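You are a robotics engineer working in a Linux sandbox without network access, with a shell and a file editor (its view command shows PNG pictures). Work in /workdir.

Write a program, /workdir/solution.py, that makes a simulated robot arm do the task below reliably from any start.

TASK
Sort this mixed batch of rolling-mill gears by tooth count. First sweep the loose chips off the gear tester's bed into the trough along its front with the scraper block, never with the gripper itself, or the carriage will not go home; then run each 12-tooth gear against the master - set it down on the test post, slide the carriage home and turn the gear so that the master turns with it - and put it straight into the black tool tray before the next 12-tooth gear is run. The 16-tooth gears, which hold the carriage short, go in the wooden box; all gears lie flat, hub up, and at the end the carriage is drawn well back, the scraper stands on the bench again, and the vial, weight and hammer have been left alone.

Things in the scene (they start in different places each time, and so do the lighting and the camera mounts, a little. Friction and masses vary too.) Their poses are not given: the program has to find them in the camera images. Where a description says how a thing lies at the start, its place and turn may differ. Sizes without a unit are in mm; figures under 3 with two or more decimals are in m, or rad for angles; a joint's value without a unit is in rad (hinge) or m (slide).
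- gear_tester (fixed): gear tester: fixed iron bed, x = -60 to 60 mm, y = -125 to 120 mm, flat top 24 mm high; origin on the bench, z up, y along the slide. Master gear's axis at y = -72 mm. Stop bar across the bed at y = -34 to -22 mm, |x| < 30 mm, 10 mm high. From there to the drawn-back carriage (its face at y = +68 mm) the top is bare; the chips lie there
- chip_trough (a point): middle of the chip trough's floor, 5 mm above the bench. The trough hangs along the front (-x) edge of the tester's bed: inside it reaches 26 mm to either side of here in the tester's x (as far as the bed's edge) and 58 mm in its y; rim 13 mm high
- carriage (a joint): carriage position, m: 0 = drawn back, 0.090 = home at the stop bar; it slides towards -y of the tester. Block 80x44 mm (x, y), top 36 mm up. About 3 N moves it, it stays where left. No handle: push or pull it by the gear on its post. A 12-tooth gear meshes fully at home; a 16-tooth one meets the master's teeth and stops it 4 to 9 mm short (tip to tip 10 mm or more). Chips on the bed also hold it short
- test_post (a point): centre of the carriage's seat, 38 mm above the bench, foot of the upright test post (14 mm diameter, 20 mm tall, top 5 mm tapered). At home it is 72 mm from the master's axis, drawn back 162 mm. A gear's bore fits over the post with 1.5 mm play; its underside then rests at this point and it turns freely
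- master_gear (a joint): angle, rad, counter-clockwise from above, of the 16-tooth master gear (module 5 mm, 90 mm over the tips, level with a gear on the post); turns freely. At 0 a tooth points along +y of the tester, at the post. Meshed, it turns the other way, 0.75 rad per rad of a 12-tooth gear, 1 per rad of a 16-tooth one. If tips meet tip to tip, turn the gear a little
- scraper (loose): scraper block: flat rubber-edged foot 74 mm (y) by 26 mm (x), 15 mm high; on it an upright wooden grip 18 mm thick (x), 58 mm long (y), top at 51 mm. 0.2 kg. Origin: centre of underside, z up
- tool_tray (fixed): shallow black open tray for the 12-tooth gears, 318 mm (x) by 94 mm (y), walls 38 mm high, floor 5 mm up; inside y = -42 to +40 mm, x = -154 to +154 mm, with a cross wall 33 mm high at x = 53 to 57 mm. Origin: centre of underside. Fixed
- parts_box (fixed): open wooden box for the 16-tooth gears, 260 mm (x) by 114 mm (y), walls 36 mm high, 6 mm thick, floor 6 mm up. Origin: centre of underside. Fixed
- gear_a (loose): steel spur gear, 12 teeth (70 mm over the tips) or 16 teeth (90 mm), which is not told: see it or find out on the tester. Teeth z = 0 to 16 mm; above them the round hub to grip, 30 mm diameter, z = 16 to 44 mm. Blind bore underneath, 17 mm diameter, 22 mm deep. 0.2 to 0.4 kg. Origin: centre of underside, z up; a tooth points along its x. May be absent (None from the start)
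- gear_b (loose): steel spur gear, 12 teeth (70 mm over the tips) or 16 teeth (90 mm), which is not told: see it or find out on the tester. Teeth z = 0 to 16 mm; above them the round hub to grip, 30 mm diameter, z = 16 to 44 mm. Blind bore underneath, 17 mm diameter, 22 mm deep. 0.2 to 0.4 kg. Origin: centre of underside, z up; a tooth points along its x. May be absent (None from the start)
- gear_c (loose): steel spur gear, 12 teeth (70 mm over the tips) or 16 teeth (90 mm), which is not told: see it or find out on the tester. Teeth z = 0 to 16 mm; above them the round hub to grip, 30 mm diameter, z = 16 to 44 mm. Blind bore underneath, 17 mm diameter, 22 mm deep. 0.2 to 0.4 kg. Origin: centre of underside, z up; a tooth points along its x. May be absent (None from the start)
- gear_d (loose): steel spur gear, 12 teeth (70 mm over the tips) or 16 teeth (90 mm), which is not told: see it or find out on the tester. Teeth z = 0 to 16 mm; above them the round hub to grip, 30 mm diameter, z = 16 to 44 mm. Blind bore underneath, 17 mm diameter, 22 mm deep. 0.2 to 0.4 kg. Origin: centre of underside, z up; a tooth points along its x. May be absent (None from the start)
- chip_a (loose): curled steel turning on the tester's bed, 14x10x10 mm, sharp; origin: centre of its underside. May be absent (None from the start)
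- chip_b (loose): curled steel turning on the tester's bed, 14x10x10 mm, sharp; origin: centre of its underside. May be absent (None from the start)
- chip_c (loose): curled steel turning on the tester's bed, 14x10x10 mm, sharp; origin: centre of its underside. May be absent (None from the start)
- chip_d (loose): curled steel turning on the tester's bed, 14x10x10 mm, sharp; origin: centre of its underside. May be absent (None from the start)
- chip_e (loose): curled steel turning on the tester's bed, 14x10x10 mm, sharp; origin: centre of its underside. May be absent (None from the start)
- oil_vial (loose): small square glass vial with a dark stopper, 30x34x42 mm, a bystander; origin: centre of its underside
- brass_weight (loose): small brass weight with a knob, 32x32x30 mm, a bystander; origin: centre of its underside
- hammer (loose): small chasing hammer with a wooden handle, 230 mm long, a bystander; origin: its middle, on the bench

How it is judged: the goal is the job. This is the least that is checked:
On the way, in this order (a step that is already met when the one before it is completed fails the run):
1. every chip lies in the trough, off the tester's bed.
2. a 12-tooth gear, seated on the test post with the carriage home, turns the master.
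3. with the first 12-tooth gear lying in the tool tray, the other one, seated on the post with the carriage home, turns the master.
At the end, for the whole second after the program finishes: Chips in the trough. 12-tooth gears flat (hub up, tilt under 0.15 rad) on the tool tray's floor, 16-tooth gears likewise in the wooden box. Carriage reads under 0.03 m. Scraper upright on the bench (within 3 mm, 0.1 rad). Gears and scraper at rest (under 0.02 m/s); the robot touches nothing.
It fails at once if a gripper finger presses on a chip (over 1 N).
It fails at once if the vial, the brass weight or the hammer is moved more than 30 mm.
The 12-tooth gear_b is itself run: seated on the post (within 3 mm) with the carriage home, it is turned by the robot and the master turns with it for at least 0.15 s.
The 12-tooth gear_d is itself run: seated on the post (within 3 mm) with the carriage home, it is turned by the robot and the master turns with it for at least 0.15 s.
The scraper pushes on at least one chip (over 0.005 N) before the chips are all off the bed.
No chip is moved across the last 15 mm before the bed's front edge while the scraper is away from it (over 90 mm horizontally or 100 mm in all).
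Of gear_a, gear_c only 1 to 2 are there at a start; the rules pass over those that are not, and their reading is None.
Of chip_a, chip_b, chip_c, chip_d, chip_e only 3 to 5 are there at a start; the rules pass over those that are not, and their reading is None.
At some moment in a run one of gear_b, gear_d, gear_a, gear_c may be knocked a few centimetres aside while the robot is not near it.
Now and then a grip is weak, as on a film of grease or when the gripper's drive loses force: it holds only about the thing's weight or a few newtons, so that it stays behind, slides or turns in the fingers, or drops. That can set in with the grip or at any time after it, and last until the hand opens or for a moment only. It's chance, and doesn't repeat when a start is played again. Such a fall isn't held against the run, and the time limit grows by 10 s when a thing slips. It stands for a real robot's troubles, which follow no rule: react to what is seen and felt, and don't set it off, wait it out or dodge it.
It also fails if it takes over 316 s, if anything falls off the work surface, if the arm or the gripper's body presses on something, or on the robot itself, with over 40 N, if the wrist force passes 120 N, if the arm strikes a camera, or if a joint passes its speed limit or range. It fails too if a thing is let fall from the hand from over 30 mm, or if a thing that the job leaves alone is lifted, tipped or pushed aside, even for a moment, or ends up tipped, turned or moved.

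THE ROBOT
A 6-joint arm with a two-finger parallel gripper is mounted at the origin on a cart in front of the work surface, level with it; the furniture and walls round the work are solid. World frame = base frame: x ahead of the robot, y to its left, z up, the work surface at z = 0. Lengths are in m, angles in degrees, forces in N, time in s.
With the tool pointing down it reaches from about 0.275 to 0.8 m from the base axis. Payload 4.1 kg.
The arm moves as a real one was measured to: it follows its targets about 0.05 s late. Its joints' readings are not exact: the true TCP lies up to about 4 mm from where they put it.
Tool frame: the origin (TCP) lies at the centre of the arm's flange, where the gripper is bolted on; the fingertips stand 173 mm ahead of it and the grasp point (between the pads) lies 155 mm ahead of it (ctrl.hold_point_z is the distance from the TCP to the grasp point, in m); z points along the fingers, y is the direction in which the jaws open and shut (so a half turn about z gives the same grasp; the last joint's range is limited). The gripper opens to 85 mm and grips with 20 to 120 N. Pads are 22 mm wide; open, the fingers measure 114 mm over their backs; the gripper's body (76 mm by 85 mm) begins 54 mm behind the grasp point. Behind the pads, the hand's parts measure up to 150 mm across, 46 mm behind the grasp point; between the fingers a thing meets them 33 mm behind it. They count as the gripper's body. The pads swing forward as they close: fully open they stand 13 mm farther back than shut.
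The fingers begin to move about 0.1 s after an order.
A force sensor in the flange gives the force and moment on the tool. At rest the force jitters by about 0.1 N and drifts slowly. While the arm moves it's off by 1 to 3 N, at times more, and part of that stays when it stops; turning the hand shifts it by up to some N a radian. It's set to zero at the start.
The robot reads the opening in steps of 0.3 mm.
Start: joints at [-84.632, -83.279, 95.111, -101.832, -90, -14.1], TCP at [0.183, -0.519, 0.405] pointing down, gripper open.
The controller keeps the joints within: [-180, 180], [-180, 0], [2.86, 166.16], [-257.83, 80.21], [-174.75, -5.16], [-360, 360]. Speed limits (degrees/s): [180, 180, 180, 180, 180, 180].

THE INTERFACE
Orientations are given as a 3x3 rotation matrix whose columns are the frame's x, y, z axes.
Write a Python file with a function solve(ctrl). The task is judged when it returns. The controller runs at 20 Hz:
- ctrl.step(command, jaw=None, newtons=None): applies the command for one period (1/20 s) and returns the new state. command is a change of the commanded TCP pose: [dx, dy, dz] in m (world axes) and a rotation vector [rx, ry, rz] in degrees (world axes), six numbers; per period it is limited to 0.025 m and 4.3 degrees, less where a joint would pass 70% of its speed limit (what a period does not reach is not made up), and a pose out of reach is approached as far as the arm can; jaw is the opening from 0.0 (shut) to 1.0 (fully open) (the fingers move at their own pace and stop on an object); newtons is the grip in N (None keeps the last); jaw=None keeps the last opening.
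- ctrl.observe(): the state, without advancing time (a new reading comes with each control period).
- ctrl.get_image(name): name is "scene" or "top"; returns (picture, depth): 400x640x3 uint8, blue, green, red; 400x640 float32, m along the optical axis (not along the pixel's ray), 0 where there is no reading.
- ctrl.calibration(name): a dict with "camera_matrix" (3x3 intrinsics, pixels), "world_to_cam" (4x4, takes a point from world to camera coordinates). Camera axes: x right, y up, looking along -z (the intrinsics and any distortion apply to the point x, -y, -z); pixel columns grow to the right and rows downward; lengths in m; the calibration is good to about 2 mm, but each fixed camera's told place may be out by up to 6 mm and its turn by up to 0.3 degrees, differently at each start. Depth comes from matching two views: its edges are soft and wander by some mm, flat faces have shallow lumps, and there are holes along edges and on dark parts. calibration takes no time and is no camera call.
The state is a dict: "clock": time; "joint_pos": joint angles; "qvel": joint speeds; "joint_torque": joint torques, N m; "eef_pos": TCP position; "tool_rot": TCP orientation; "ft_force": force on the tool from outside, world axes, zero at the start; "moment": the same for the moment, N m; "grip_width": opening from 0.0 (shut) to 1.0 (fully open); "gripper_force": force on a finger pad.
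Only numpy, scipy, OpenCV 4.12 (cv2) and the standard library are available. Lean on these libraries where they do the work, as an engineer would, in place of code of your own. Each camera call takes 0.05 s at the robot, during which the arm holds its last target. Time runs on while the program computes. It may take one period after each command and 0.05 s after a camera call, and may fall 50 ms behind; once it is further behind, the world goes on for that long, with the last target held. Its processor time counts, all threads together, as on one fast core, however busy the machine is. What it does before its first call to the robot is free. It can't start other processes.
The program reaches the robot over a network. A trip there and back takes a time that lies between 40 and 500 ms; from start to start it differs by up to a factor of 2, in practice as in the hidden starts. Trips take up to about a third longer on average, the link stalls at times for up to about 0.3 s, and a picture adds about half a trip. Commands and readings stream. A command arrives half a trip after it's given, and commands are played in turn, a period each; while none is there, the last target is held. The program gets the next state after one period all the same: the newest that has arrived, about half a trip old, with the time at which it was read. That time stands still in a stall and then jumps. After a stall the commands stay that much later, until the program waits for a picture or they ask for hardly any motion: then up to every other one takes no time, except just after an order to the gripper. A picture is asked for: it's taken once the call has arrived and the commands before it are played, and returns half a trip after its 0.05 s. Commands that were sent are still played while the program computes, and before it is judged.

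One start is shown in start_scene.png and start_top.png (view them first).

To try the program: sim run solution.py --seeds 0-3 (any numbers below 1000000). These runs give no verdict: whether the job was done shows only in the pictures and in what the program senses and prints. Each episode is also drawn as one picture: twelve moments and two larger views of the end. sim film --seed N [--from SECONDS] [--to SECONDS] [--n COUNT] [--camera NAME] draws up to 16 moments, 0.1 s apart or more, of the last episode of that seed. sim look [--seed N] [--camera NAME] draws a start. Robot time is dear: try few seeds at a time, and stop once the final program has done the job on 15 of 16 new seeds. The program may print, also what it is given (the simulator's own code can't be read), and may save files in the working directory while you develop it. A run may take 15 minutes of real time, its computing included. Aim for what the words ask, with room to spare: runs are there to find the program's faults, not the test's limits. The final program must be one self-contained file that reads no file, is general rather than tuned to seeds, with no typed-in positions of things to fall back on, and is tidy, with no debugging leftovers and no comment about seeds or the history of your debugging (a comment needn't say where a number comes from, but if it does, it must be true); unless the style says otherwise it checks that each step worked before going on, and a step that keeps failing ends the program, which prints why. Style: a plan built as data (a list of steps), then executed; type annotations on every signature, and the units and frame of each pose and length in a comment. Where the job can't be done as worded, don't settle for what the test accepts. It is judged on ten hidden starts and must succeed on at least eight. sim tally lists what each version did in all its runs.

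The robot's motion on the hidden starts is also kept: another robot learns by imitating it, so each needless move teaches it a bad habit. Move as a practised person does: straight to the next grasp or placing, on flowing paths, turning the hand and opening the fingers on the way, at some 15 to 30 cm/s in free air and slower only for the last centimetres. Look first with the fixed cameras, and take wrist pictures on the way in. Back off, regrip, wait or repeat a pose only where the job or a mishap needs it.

```bash
cd /workdir; ls -la; sim --help; nproc; python3 -V
```

View /workdir/start_scene.png

View /workdir/start_top.png

```text
total 900
drwxr-xr-x  3 agent agent   4096 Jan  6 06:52 .
drwxr-xr-x 23 root  root    4096 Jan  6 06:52 ..
drwxr-xr-x  2 agent agent   4096 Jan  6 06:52 pics
-rw-r--r--  1 agent agent 459327 Jan  1  1970 start_scene.png
-rw-r--r--  1 agent agent 445278 Jan  1  1970 start_top.png
usage: sim [-h] {run,look,film,tally} ...

positional arguments:
  {run,look,film,tally}

options:
  -h, --help            show this help message and exit
4
Python 3.13.15
```

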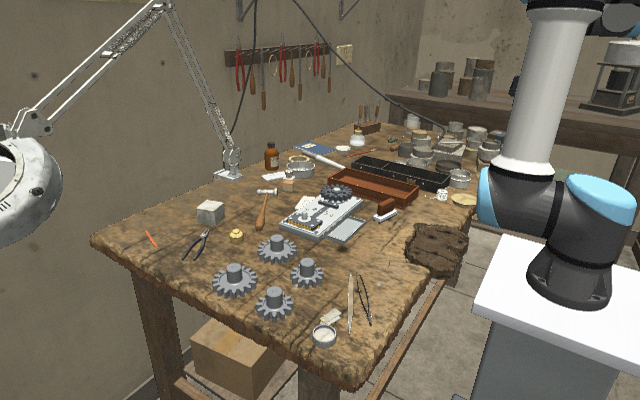

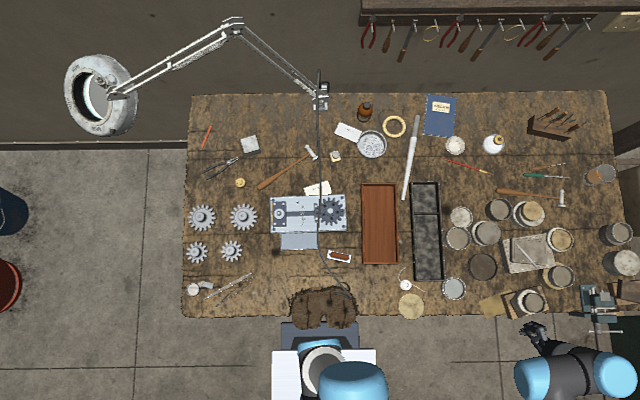

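```bash
cd /workdir; sim run --help; sim look --help; sim film --help; sim tally; ls pics; python3 -c "import cv2,scipy,numpy;print(cv2.__version__,scipy.__version__,numpy.__version__)"; pip list 2>/dev/null
```

```bash
cd /workdir; mkdir -p data; cat > grab.py <<'E'
import numpy as np, pickle, time, os
def solve(ctrl):
    d={}
    s=ctrl.observe(); d['state']=s
    print(s, ctrl.hold_point_z)
    for n in ('top','scene'):
        d[n+'_cal']=ctrl.calibration(n)
        d[n]=[]
        for i in range(4):
            d[n].append(ctrl.get_image(n)); print(ctrl.observe()['clock'])
    print(d['top_cal'],d['scene_cal'])
    k=0
    while os.path.exists(f'data/g{k}.pkl'): k+=1
    k=int(abs(d['top_cal']['world_to_cam'][0,3])*1e6)
    print('id',k)
    pickle.dump(d,open(f'data/g{k}.pkl','wb'))
E
time sim run grab.py --seeds 0-1; ls data pics
```

```text
usage: sim run [-h] [--seeds SEEDS] [--film] program

positional arguments:
  program

options:
  -h, --help     show this help message and exit
  --seeds SEEDS
  --film
usage: sim look [-h] [--seed SEED] [--camera CAMERA]

options:
  -h, --help       show this help message and exit
  --seed SEED
  --camera CAMERA
usage: sim film [-h] [--seed SEED] [--from START] [--to STOP] [--n N]
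                [--camera CAMERA]

options:
  -h, --help       show this help message and exit
  --seed SEED
  --from START
  --to STOP
  --n N
  --camera CAMERA
no runs yet
4.12.0 1.16.1 2.3.5
```

```text
seed 0: ran (2.92 s)
  peaks (forces smoothed over 0.04 s; joint_speed as a share of its limit): {'wrist_N': 0.02, 'joint_speed': 0.0}
  printed:
    {'clock': 0.0, 'joint_pos': array([ -84.6318251 ,  -83.27941552,   95.11145236, -101.83155975,
            -90.00021046,  -14.1009497 ]), 'qvel': array([ 0.08354224, -0.06975438, -0.20834741, -0.10846189, -0.19494718,
           -0.01853435]), 'joint_torque': array([ 3.69156103e-03, -2.80115472e+01, -2.26520528e+01, -2.51381968e+00,
           -1.98250774e-03,  1.82103811e-03]), 'eef_pos': array([ 0.18331498, -0.51853115,  0.40470186]), 'tool_rot': array([[ 3.33298843e-01, -9.42821235e-01, -4.43611062e-06],
           [-9.42821235e-01, -3.33298843e-01,  7.94662643e-06],
           [-8.97079868e-06,  1.53385790e-06, -1.00000000e+00]]), 'ft_force': array([0., 0., 0.]), 'moment': array([-5.96104458e-05, -8.38738016e-04,  5.07361349e-04]), 'gripper_force': 0.0, 'grip_width': 1.0002810304449647} 0.1547
    0.15
    0.3583
    0.5583
    0.7583
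    0.9583
    1.1583
    1.3667
    1.5667
    {'camera_matrix': array([[420.30521235,   0.        , 313.1525171 ],
           [  0.        , 420.30521235, 196.33293393],
           [  0.        ,   0.        ,   1.        ]]), 'world_to_cam': array([[ 0.00260398, -0.9999941 ,  0.00224113,  0.04890059],
           [ 0.98554159,  0.00294601,  0.16940805, -0.6114372 ],
           [-0.16941365,  0.00176759,  0.98554345, -1.26846029],
           [ 0.        ,  0.        ,  0.        ,  1.        ]])} {'camera_matrix': array([[385.20759892,   0.        , 320.38171516],
           [  0.        , 385.20759892, 197.27322293],
           [  0.        ,   0.        ,   1.        ]]), 'world_to_cam': array([[-0.85999552, -0.50975591, -0.02359257,  0.50765482],
           [ 0.19051579, -0.3636168 ,  0.91185885, -0.14939668],
           [-0.47340409,  0.77969977,  0.40982537, -0.77938468],
           [ 0.        ,  0.        ,  0.        ,  1.        ]])}
    id 48900
seed 1: ran (3.0 s)
  peaks (forces smoothed over 0.04 s; joint_speed as a share of its limit): {'wrist_N': 0.02, 'joint_speed': 0.0}
  printed:
    {'clock': 0.0, 'joint_pos': array([ -84.6318251 ,  -83.27941552,   95.11076481, -101.83155975,
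            -90.00021046,  -14.10026216]), 'qvel': array([-0.07124779,  0.0393618 , -0.17533336, -0.02461803,  0.23578517,
            0.17677512]), 'joint_torque': array([ 4.68821475e-03, -2.80175740e+01, -2.26497781e+01, -2.51313714e+00,
            3.09621779e-03,  4.26256713e-03]), 'eef_pos': array([ 0.18331518, -0.51853331,  0.40470766]), 'tool_rot': array([[ 3.33287529e-01, -9.42825235e-01, -3.31344689e-06],
           [-9.42825235e-01, -3.33287529e-01, -4.00074258e-06],
           [ 2.66767054e-06,  4.45739895e-06, -1.00000000e+00]]), 'ft_force': array([0., 0., 0.]), 'moment': array([0.00972145, 0.00648059, 0.00366315]), 'gripper_force': 0.0, 'grip_width': 1.0002810304449647} 0.1547
    0.1583
    0.375
    0.5833
    0.8
    1.0083
    1.225
    1.4333
    1.65
    {'camera_matrix': array([[420.30521235,   0.        , 313.1525171 ],
           [  0.        , 420.30521235, 196.33293393],
           [  0.        ,   0.        ,   1.        ]]), 'world_to_cam': array([[-0.01911993, -0.99980971,  0.00386973,  0.04443052],
           [ 0.98921769, -0.018355  ,  0.14529785, -0.57842214],
           [-0.14519917,  0.00660609,  0.98938039, -1.27882079],
           [ 0.        ,  0.        ,  0.        ,  1.        ]])} {'camera_matrix': array([[385.20759892,   0.        , 320.38171516],
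           [  0.        , 385.20759892, 197.27322293],
           [  0.        ,   0.        ,   1.        ]]), 'world_to_cam': array([[-0.83829393, -0.5451984 , -0.00468902,  0.54910653],
           [ 0.22288397, -0.35052858,  0.90964414, -0.16168831],
           [-0.49758017,  0.76150405,  0.41536196, -0.77193571],
           [ 0.        ,  0.        ,  0.        ,  1.        ]])}
    id 44430
2 run
data:
g44430.pkl
g48900.pkl

pics:

real	0m23.854s
user	0m0.058s
sys	0m0.016s
```

```bash
cd /workdir; sed -i 's/print(s, ctrl.hold_point_z)/pass/; s/print(d\[.top_cal.\],d\[.scene_cal.\])/pass/; s/; print(ctrl.observe()\[.clock.\])//' grab.py; sim run grab.py --seeds 2-15 | grep -E "seed|id" | paste - - | tee ids.txt
mv data/g48900.pkl data/s0.pkl; mv data/g44430.pkl data/s1.pkl
awk '{gsub(":","",$2); system("mv data/g"$NF".pkl data/s"$2".pkl")}' ids.txt; ls data
cat > v.py <<'E'
import pickle,numpy as np,cv2
def cloud(d,n,dep):
    K=d[n+'_cal']['camera_matrix'];T=np.linalg.inv(d[n+'_cal']['world_to_cam'])
    v,u=np.mgrid[:400,:640]
    p=np.stack([(u-K[0,2])/K[0,0]*dep,-(v-K[1,2])/K[1,1]*dep,-dep],-1)
    return p@T[:3,:3].T+T[:3,3]
if __name__=='__main__':
  rows=[]
  for s in range(16):
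    d=pickle.load(open(f'data/s{s}.pkl','rb'))
    rows.append(cv2.resize(d['top'][0][0][120:320,160:480],None,fx=1.5,fy=1.5,interpolation=cv2.INTER_CUBIC))
  cv2.imwrite('a.png',np.vstack([np.hstack(rows[i*4:i*4+4]) for i in range(4)]))
  d=pickle.load(open(f'data/s0.pkl','rb'))
  out=[]
  for n,sl in(('top',np.s_[150:310,170:460]),('scene',np.s_[150:310,180:470])):
    im,dep=d[n][0]
    z=cloud(d,n,dep)[...,2]
    c=cv2.applyColorMap(np.clip((z+.01)/.07*255,0,255).astype(np.uint8),cv2.COLORMAP_TURBO);c[dep==0]=0
    out.append(np.hstack([cv2.resize(x[sl],None,fx=3.3,fy=3.3,interpolation=cv2.INTER_NEAREST) for x in(im,c)]))
    print([np.abs(d[n][0][1]-d[n][i][1])[sl][(dep[sl]>0)&(d[n][i][1][sl]>0)].mean() for i in (1,2,3)],np.abs(im.astype(int)-d[n][1][0]).mean())
  cv2.imwrite('b.png',np.vstack(out))
E
python3 v.py
```

View /workdir/a.png

View /workdir/b.png

```text
seed 2: ran (2.63 s)	    id 56126
seed 3: ran (2.77 s)	    id 45467
seed 4: ran (2.65 s)	    id 50644
seed 5: ran (2.71 s)	    id 47291
seed 6: ran (2.57 s)	    id 15260
seed 7: ran (2.9 s)	    id 21850
seed 8: ran (2.93 s)	    id 42066
seed 9: ran (2.43 s)	    id 47403
seed 10: ran (2.41 s)	    id 34654
seed 11: ran (2.72 s)	    id 34354
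seed 12: ran (2.45 s)	    id 17410
seed 13: ran (2.87 s)	    id 58134
seed 14: ran (2.86 s)	    id 57322
seed 15: ran (2.78 s)	    id 48980
s0.pkl
s1.pkl
s10.pkl
s11.pkl
s12.pkl
s13.pkl
s14.pkl
s15.pkl
s2.pkl
s3.pkl
s4.pkl
s5.pkl
s6.pkl
s7.pkl
s8.pkl
s9.pkl
[np.float32(0.0038304308), np.float32(0.0038472717), np.float32(0.0038174284)] 1.1125403645833334
[np.float32(0.003196236), np.float32(0.0031887055), np.float32(0.0032536404)] 2.26452734375
```

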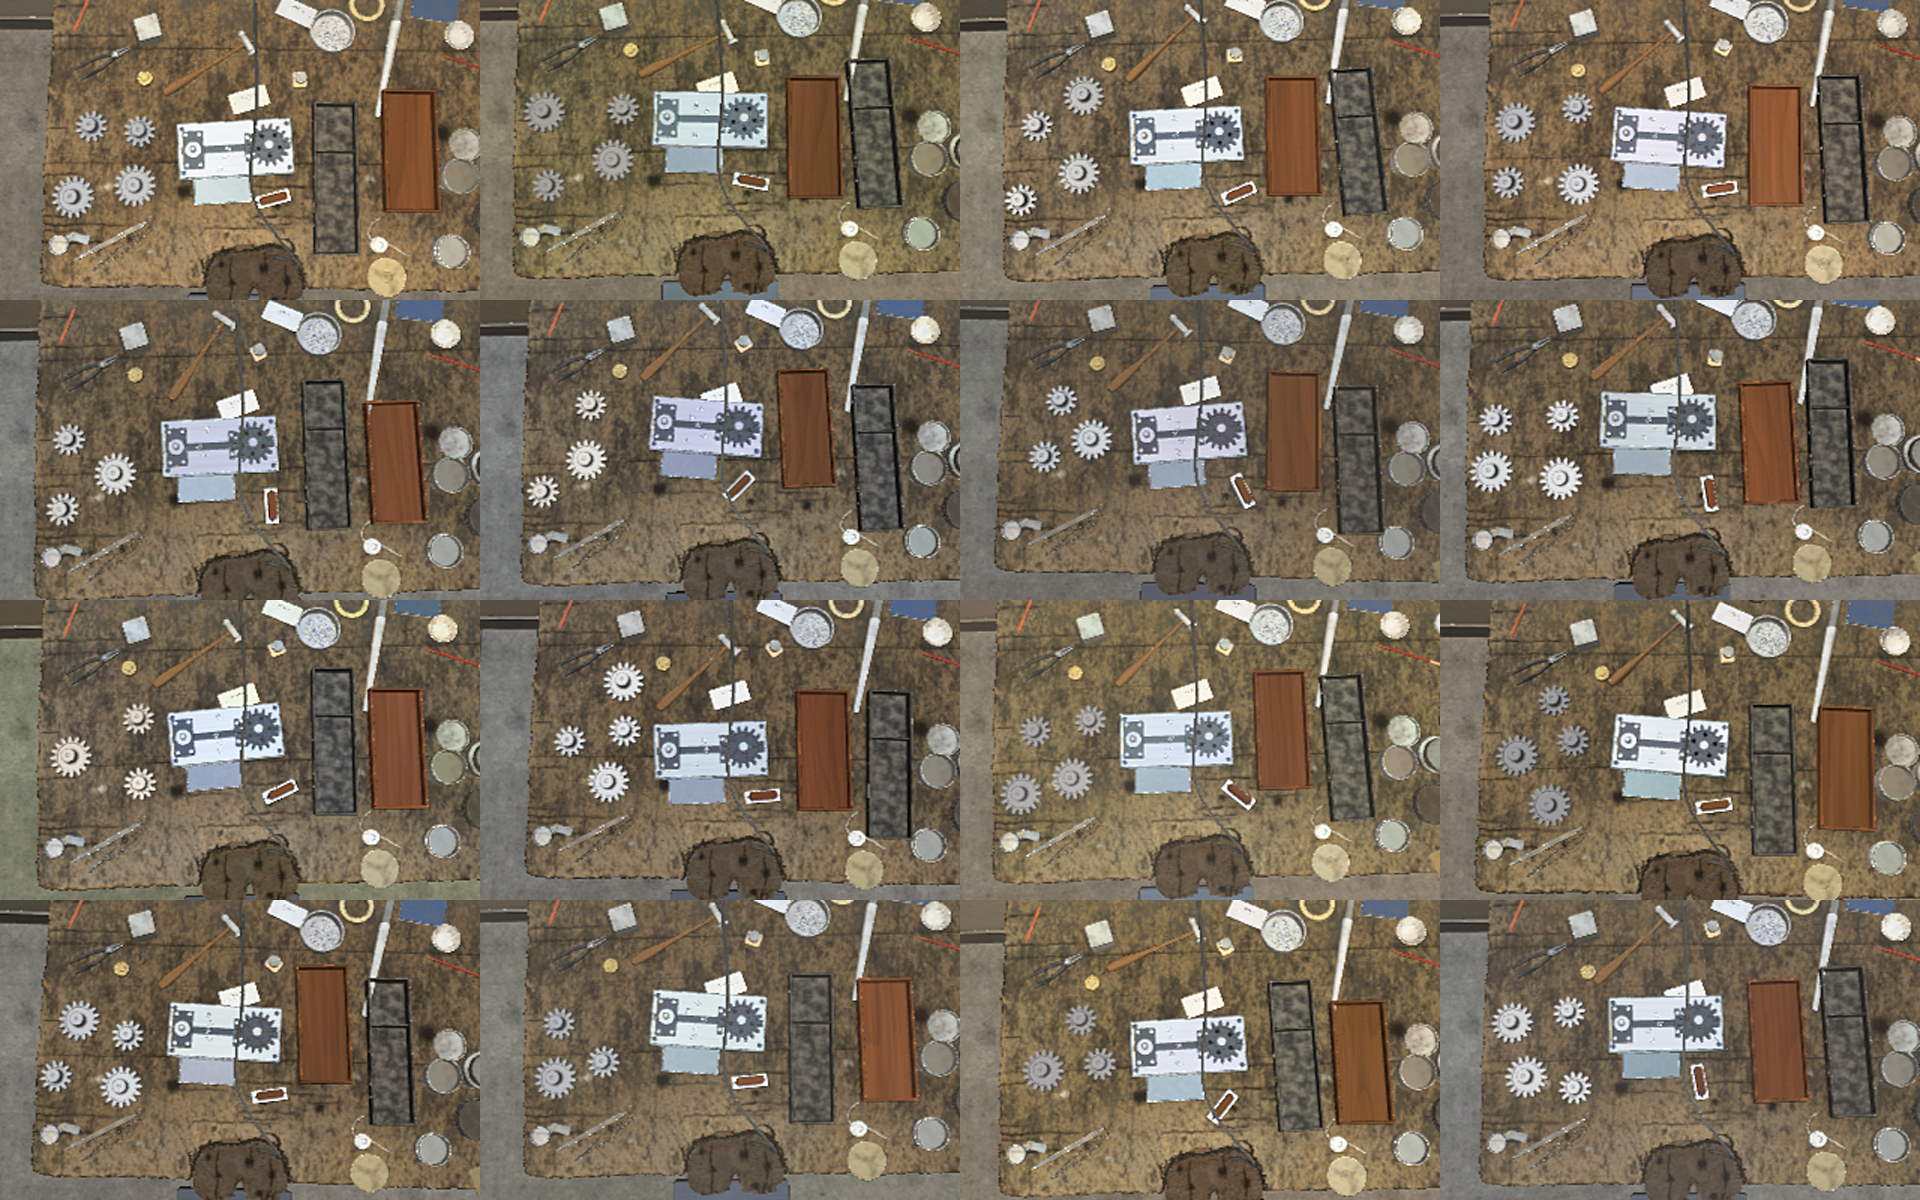

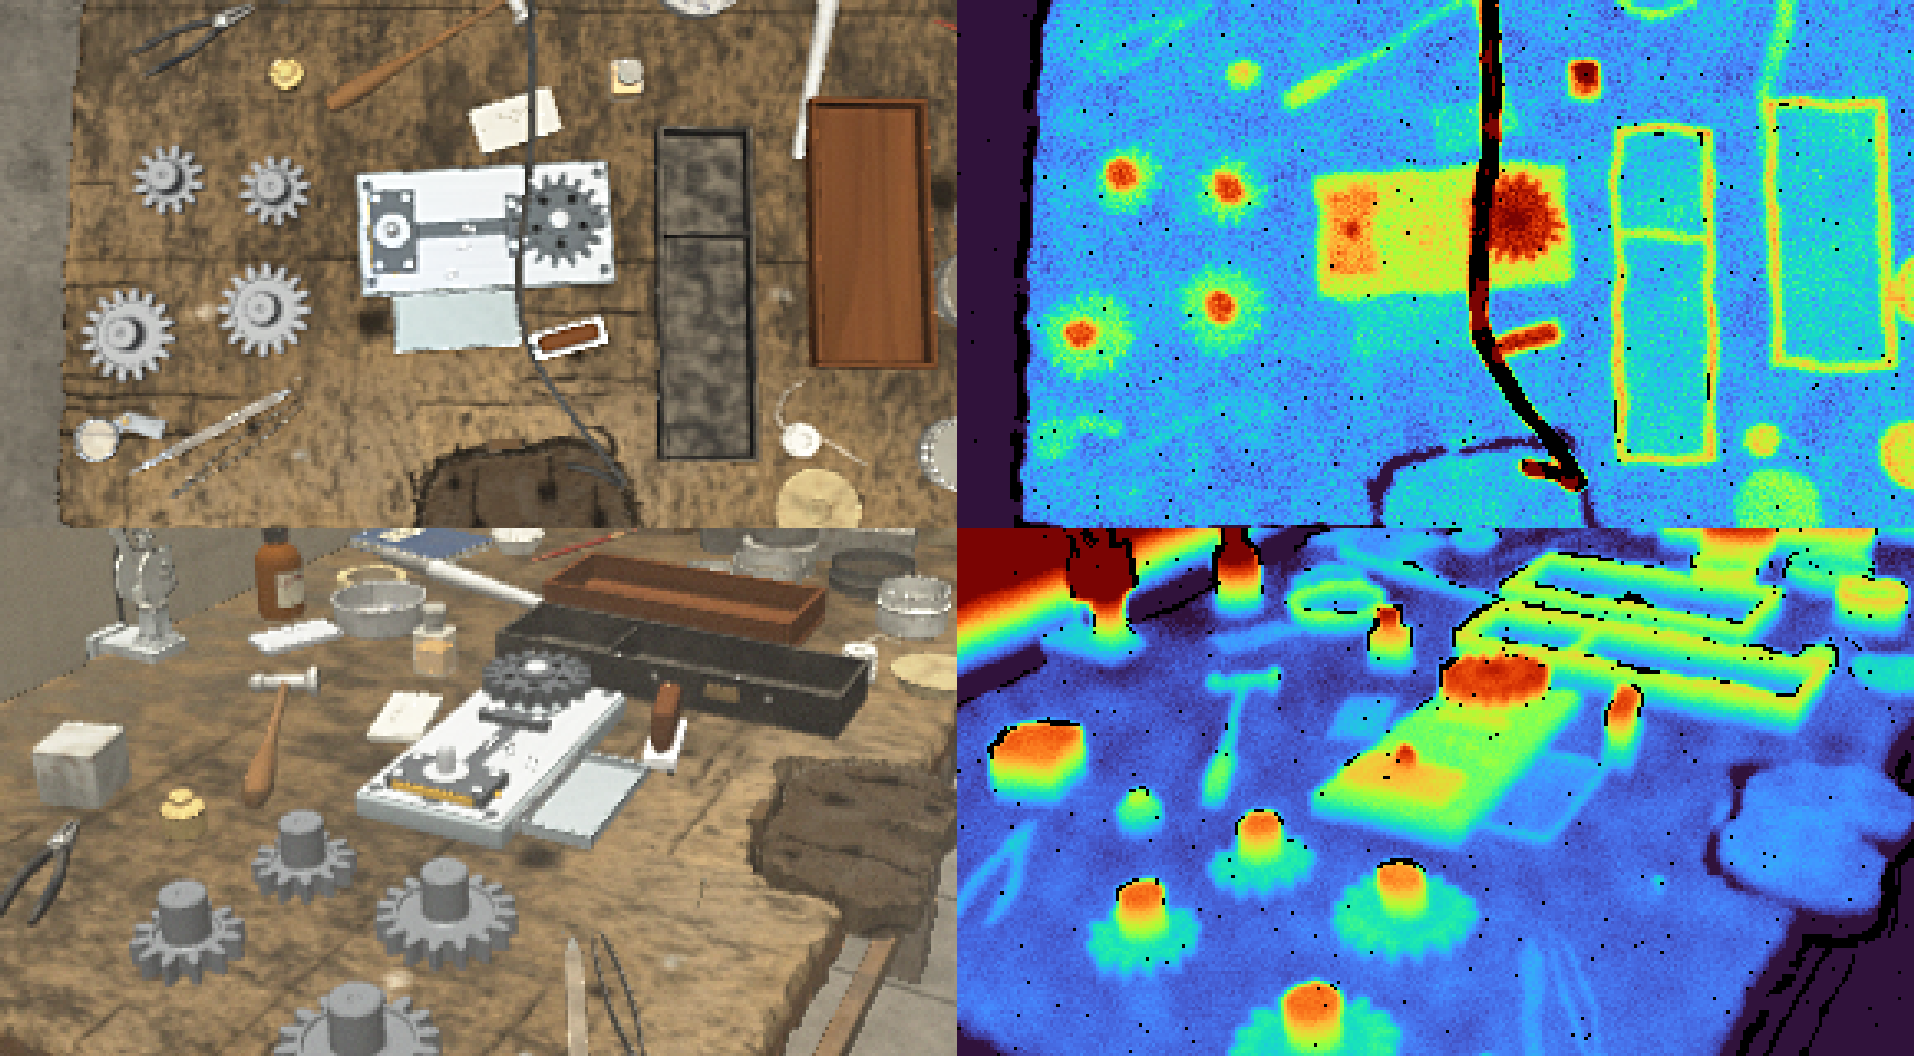

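```bash
cd /workdir; cat > v2.py <<'E'
from v import *
out=[]
for s in (1,3,6):
  d=pickle.load(open(f'data/s{s}.pkl','rb'))
  row=[]
  for n,sl in(('top',np.s_[175:255,265:365]),('scene',np.s_[170:250,270:370])):
    im=np.mean([x[0] for x in d[n]],0).astype(np.uint8)
    D=np.array([x[1] for x in d[n]]);dep=D.sum(0)/np.maximum((D>0).sum(0),1)
    z=cloud(d,n,dep)[...,2]; z-=np.median(z[sl][np.abs(z[sl])<.012])
    c=cv2.applyColorMap(np.clip((z+.0)/.06*255,0,255).astype(np.uint8),cv2.COLORMAP_TURBO);c[dep==0]=0
    row+=[cv2.resize(x[sl],None,fx=5,fy=5,interpolation=cv2.INTER_CUBIC) for x in(im,c)]
  out.append(np.hstack(row))
cv2.imwrite('a.png',np.vstack(out))
E
python3 v2.py; sim look --seed 1; sim look --seed 1 --camera foo; ls pics
```

View /workdir/a.png

```text
picture: /workdir/pics/look_1.png
look_1.png
refused: cameras: scene, top
```

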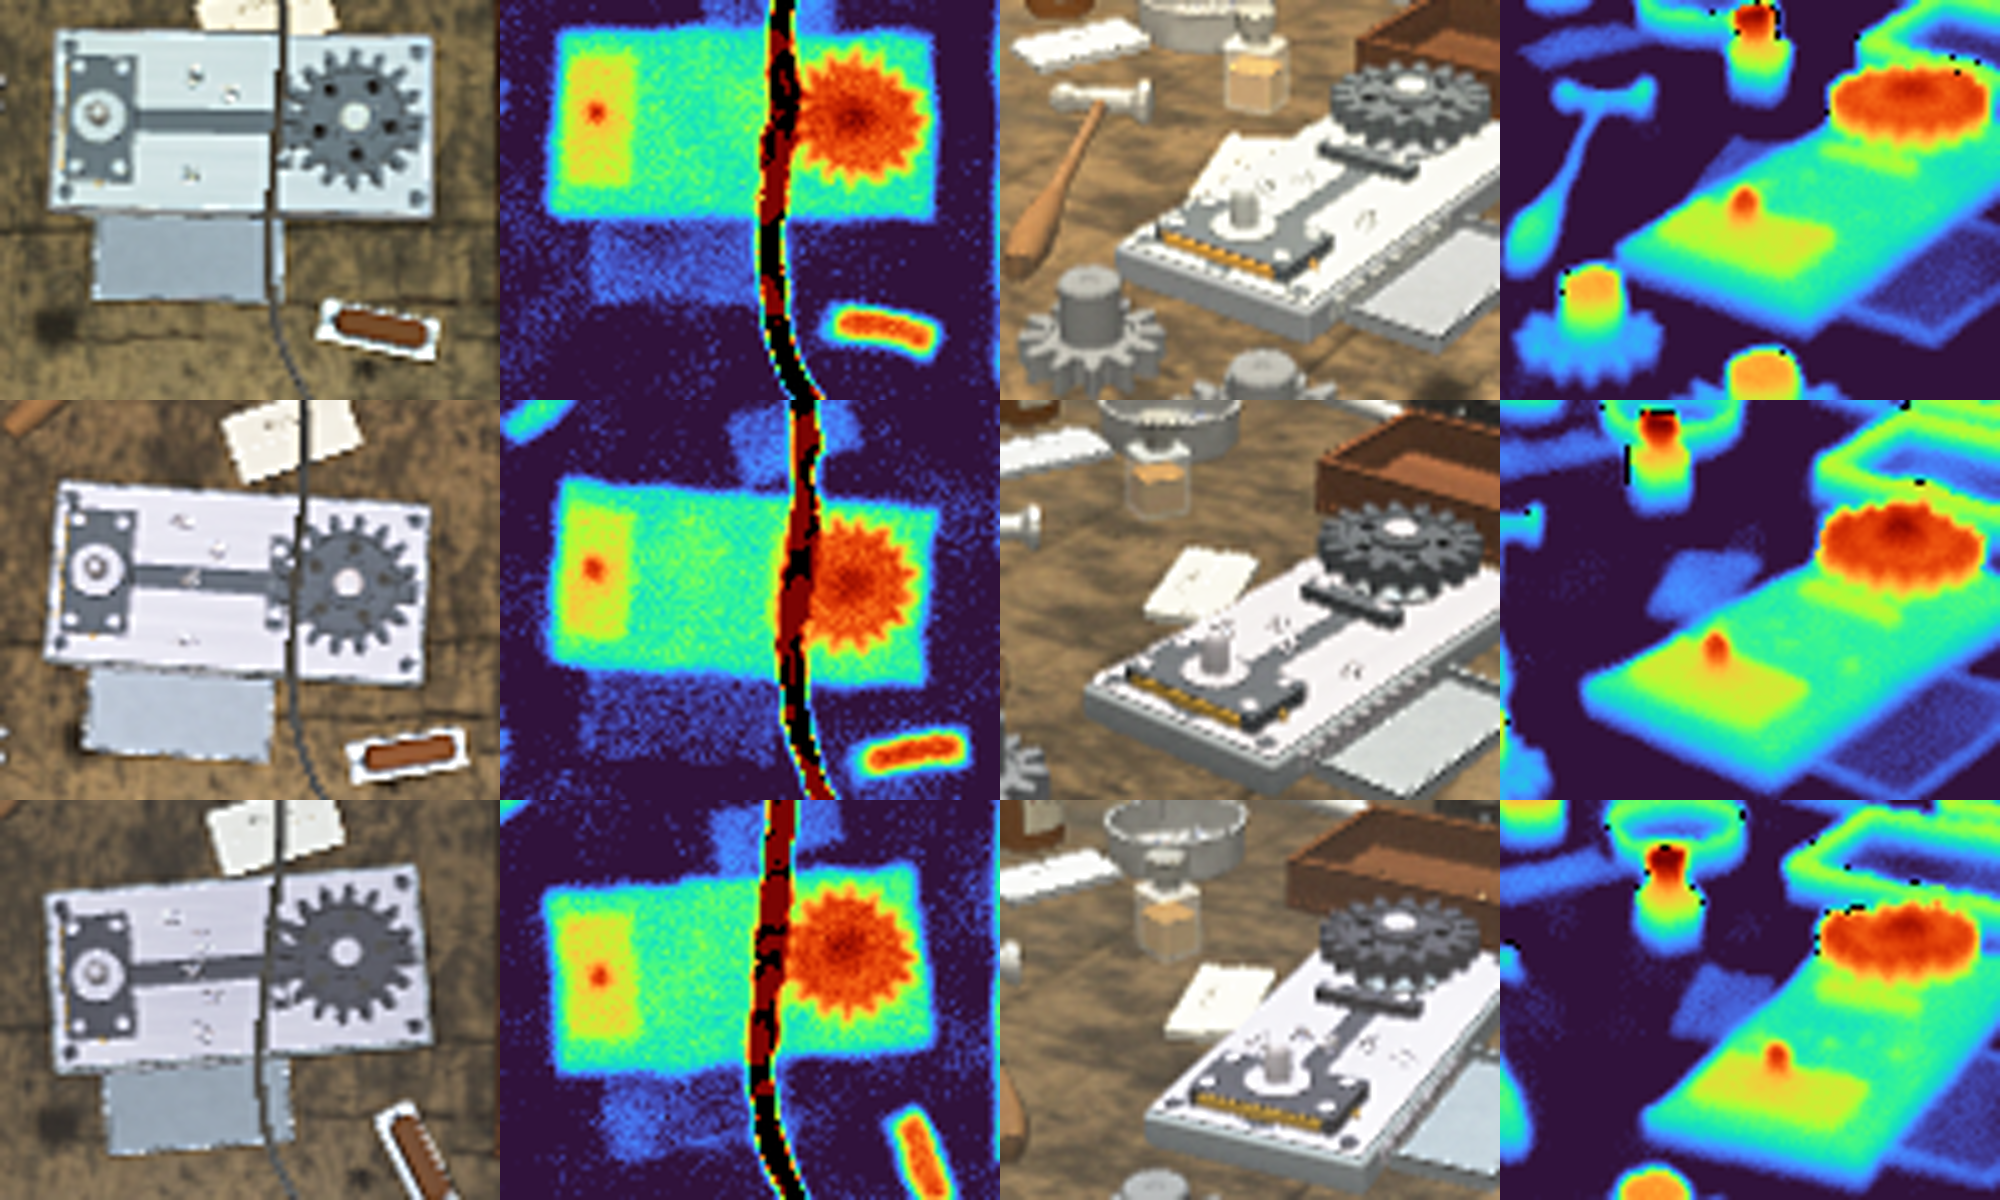

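```bash
cd /workdir; cat > v3.py <<'E'
from v import *
np.set_printoptions(precision=1,suppress=True,linewidth=200)
maps={'top':[],'scene':[]}
for s in range(16):
  d=pickle.load(open(f'data/s{s}.pkl','rb'))
  o=[]
  for n in('top','scene'):
    D=np.array([x[1] for x in d[n]]);dep=D.sum(0)/np.maximum((D>0).sum(0),1)
    P=cloud(d,n,dep);m=(dep>0)&(P[...,0]>.3)&(P[...,0]<.85)&(abs(P[...,1]-.05)<.45)&(abs(P[...,2])<.025)
    p=P[m];A=np.c_[p[:,0]-.5,p[:,1]-.1,np.ones(len(p))];w=np.ones(len(p),bool)
    for t in(.015,.008,.005,.004,.004,.004):
      c=np.linalg.lstsq(A[w],p[w,2],rcond=None)[0];r=p[:,2]-A@c;w=abs(r)<t
    o+=[np.degrees(c[0])*10,np.degrees(c[1])*10,c[2]*1e3,r[w].std()*1e3]
    if s<3:
      z=P[...,2]-((P[...,0]-.5)*c[0]+(P[...,1]-.1)*c[1]+c[2])
      z=cv2.GaussianBlur(z.astype(np.float32),(0,0),1.5)
      maps[n].append(cv2.applyColorMap(np.clip((z+.005)/.01*255,0,255).astype(np.uint8),cv2.COLORMAP_TURBO))
  print(s,np.array(o),np.linalg.inv(d['top_cal']['world_to_cam'])[:3,3]*1e3,np.linalg.inv(d['scene_cal']['world_to_cam'])[:3,3]*1e3)
d=pickle.load(open(f'data/s0.pkl','rb'))
r=[]
for n in('top','scene'):
  df=cv2.GaussianBlur(np.clip(d[n][0][1]-d[n][1][1],-.01,.01),(0,0),1.5)
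  r.append(cv2.applyColorMap(np.clip((df+.005)/.01*255,0,255).astype(np.uint8),cv2.COLORMAP_TURBO))
P=cloud(d,'top',d['top'][0][1]); r.append(cv2.applyColorMap(np.clip(P[...,2]/.8*255,0,255).astype(np.uint8),cv2.COLORMAP_TURBO))
cv2.imwrite('a.png',np.vstack([np.hstack(maps['top']),np.hstack(maps['scene']),np.hstack(r)]))
for v in range(80,300,20):
  u=np.argmax(P[v,300:360,2]*(d['top'][0][1][v,300:360]>0))+300;print(P[v,u]*1e3)
E
python3 v3.py
```

View /workdir/a.png

```text
0 [-1.1 -1.5  5.5  1.9 -2.7  0.8 -1.1  1.4] [ 387.6   52.9 1353.6] [ 96.1 812.1 467.6]
1 [-0.4  0.9 -2.   1.9  0.7  0.7 -4.2  1.3] [ 387.4   42.3 1349.1] [112.3 830.5 470.3]
2 [ 1.  -0.3  3.7  1.9  0.9  1.2 -5.9  1.4] [ 373.6   34.7 1378. ] [ 91.4 811.8 476.2]
3 [-1.6 -3.8  3.   2.   1.2 -2.7  0.5  1.4] [ 388.9   34.3 1372.9] [101.  823.5 480.5]
4 [-2.  -1.2 -4.7  1.9 -1.6 -1.6  2.3  1.3] [ 389.2   41.5 1345.6] [106.9 835.  491.7]
5 [ 0.7 -1.2  0.4  1.9 -1.  -1.9  2.7  1.3] [ 362.6   41.  1377. ] [101.1 840.2 470.1]
6 [ 0.4 -3.4  0.3  1.9  1.6  0.3  2.9  1.3] [ 370.5   23.1 1374.3] [113.7 840.7 493.7]
7 [ 1.2 -2.  -0.5  1.9 -1.  -0.3 -1.5  1.4] [ 388.1   52.5 1344.7] [ 82.9 818.8 465.9]
8 [-0.8 -2.4  3.9  1.9  1.4 -2.6  5.2  1.3] [ 362.9   47.7 1368.2] [ 80.9 829.2 488.6]
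9 [ 0.1 -2.   4.3  2.   0.5  0.7 -0.8  1.4] [ 359.5   36.1 1375.3] [ 93.2 844.  467.6]
10 [-0.6  1.1 -3.9  1.9  0.6  0.8  1.8  1.4] [ 376.6   36.9 1379.5] [ 82.9 833.3 466.5]
11 [-3.1 -2.   2.4  2.  -1.9 -1.9  0.1  1.4] [ 364.9   39.2 1347. ] [ 83.4 835.9 488.5]
12 [ 1.3  0.2 -3.1  2.   1.5 -2.4  0.9  1.3] [ 369.1   32.4 1377.9] [111.7 827.7 482.4]
13 [ 2.9 -0.4  4.6  1.9  1.4 -1.2  1.2  1.3] [ 388.7   25.9 1355.5] [101.6 828.6 469.6]
14 [-0.5 -1.9  4.3  1.9  0.8  0.7 -3.2  1.4] [ 363.7   36.4 1347.1] [101.7 827.7 466.2]
15 [-1.6  0.3  4.9  1.9 -0.3 -0.3 -4.6  1.4] [ 367.7   24.1 1346.3] [ 77.2 826.2 464. ]
[918.4  52.2 226.7]
[742.3  13.9 504.4]
[870.7 -10.9  30.3]
[804.3   5.5  23.3]
[736.5   2.5  23.5]
[668.9   2.9  28.3]
[602.1   6.6  37.5]
[505.6  14.4 323.2]
[456.4  17.  324.9]
[413.6  -1.5  52.6]
[352.7 -46.4  17.2]
```

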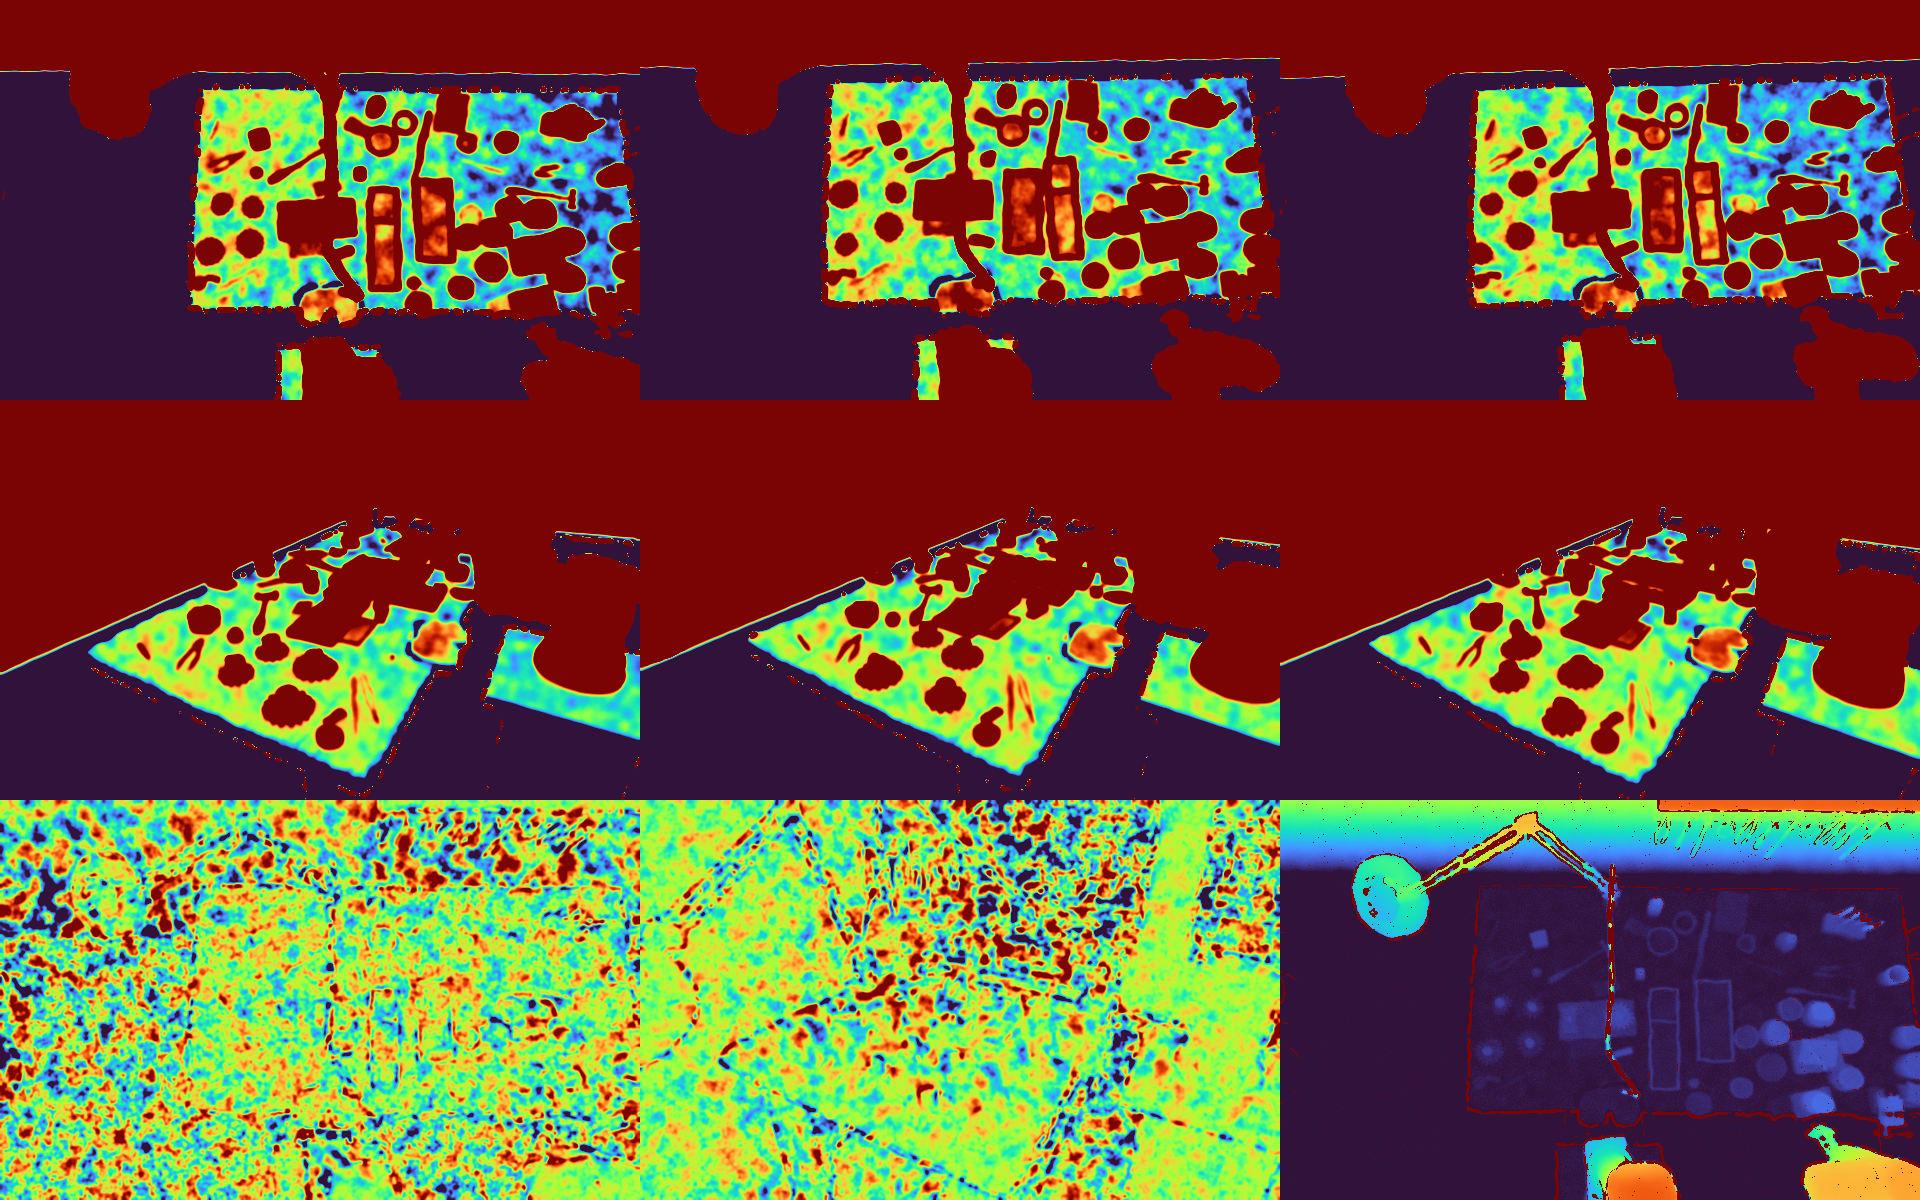

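```bash
cd /workdir; cat > v4.py <<'E'
from v import *
np.set_printoptions(precision=0,suppress=True,linewidth=200)
d=pickle.load(open(f'data/s0.pkl','rb'))
a=cv2.resize(d['scene'][0][0][0:260,200:520],None,fx=3,fy=3,interpolation=cv2.INTER_CUBIC)
b=cv2.resize(d['top'][0][0][60:320,200:520],None,fx=3,fy=3,interpolation=cv2.INTER_CUBIC)
cv2.imwrite('a.png',np.hstack([a,b]))
for n in('scene','top'):
 for k in range(1):
  P=cloud(d,n,d[n][k][1]);m=(d[n][k][1]>0)&(P[...,2]>.12)&(P[...,0]>.2)&(P[...,0]<.85)&(abs(P[...,1])<.25)
  print(n,m.sum());print(P[m][::max(1,m.sum()//30)]*1e3)
E
python3 v4.py
```

View /workdir/a.png

```text
scene 79
[[ 831.  -26.  528.]
 [ 203. -231.  500.]
 [ 842.  -27.  511.]
 [ 845.  -31.  508.]
 [ 819.   -4.  505.]
 [ 847.  -39.  504.]
 [ 841.  -33.  501.]
 [ 831.  -20.  498.]
 [ 814.   -2.  493.]
 [ 824.  -12.  489.]
 [ 843.  -36.  487.]
 [ 660.  -29.  476.]
 [ 837.  -17.  413.]
 [ 694. -225.  401.]
 [ 610.  -79.  408.]
 [ 553.  -96.  361.]
 [ 556. -101.  358.]
 [ 570. -140.  353.]
 [ 529.  -58.  361.]
 [ 568. -136.  349.]
 [ 475.  -88.  317.]
 [ 502. -240.  269.]
 [ 439.  -90.  298.]
 [ 486. -221.  271.]
 [ 446. -210.  262.]
 [ 377. -137.  265.]
 [ 374. -136.  263.]
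 [ 391. -205.  246.]
 [ 375. -166.  255.]
 [ 369. -163.  256.]
 [ 388. -223.  240.]
 [ 356. -128.  261.]
 [ 390. -250.  232.]
 [ 216. -195.  171.]
 [ 211. -154.  178.]
 [ 225. -237.  150.]
 [ 205.  -63.  200.]
 [ 213.  -70.  185.]
 [ 211.  -61.  155.]
 [ 206.  -28.  162.]]
top 1600
[[812.  11. 507.]
 [620.  11. 431.]
 [469.  13. 294.]
 [418.   0. 227.]
 [210. -12. 213.]
 [205.  -9. 216.]
 [202.  14. 227.]
 [217. -60. 548.]
 [215. -17. 557.]
 [214. -33. 561.]
 [214. -46. 569.]
 [215. -52. 580.]
 [215. -53. 586.]
 [213. -51. 585.]
 [212. -46. 588.]
 [211. -37. 590.]
 [210. -26. 593.]
 [208. -14. 594.]
 [207.  -0. 593.]
 [207.  14. 600.]
 [208. -77. 606.]
 [209. -60. 616.]
 [207. -43. 616.]
 [208. -26. 623.]
 [204. -12. 616.]
 [204.   3. 620.]
 [201.  13. 617.]
 [202. -74. 619.]
 [203. -68. 628.]
 [201.  -9. 632.]
 [201. -40. 637.]]
```

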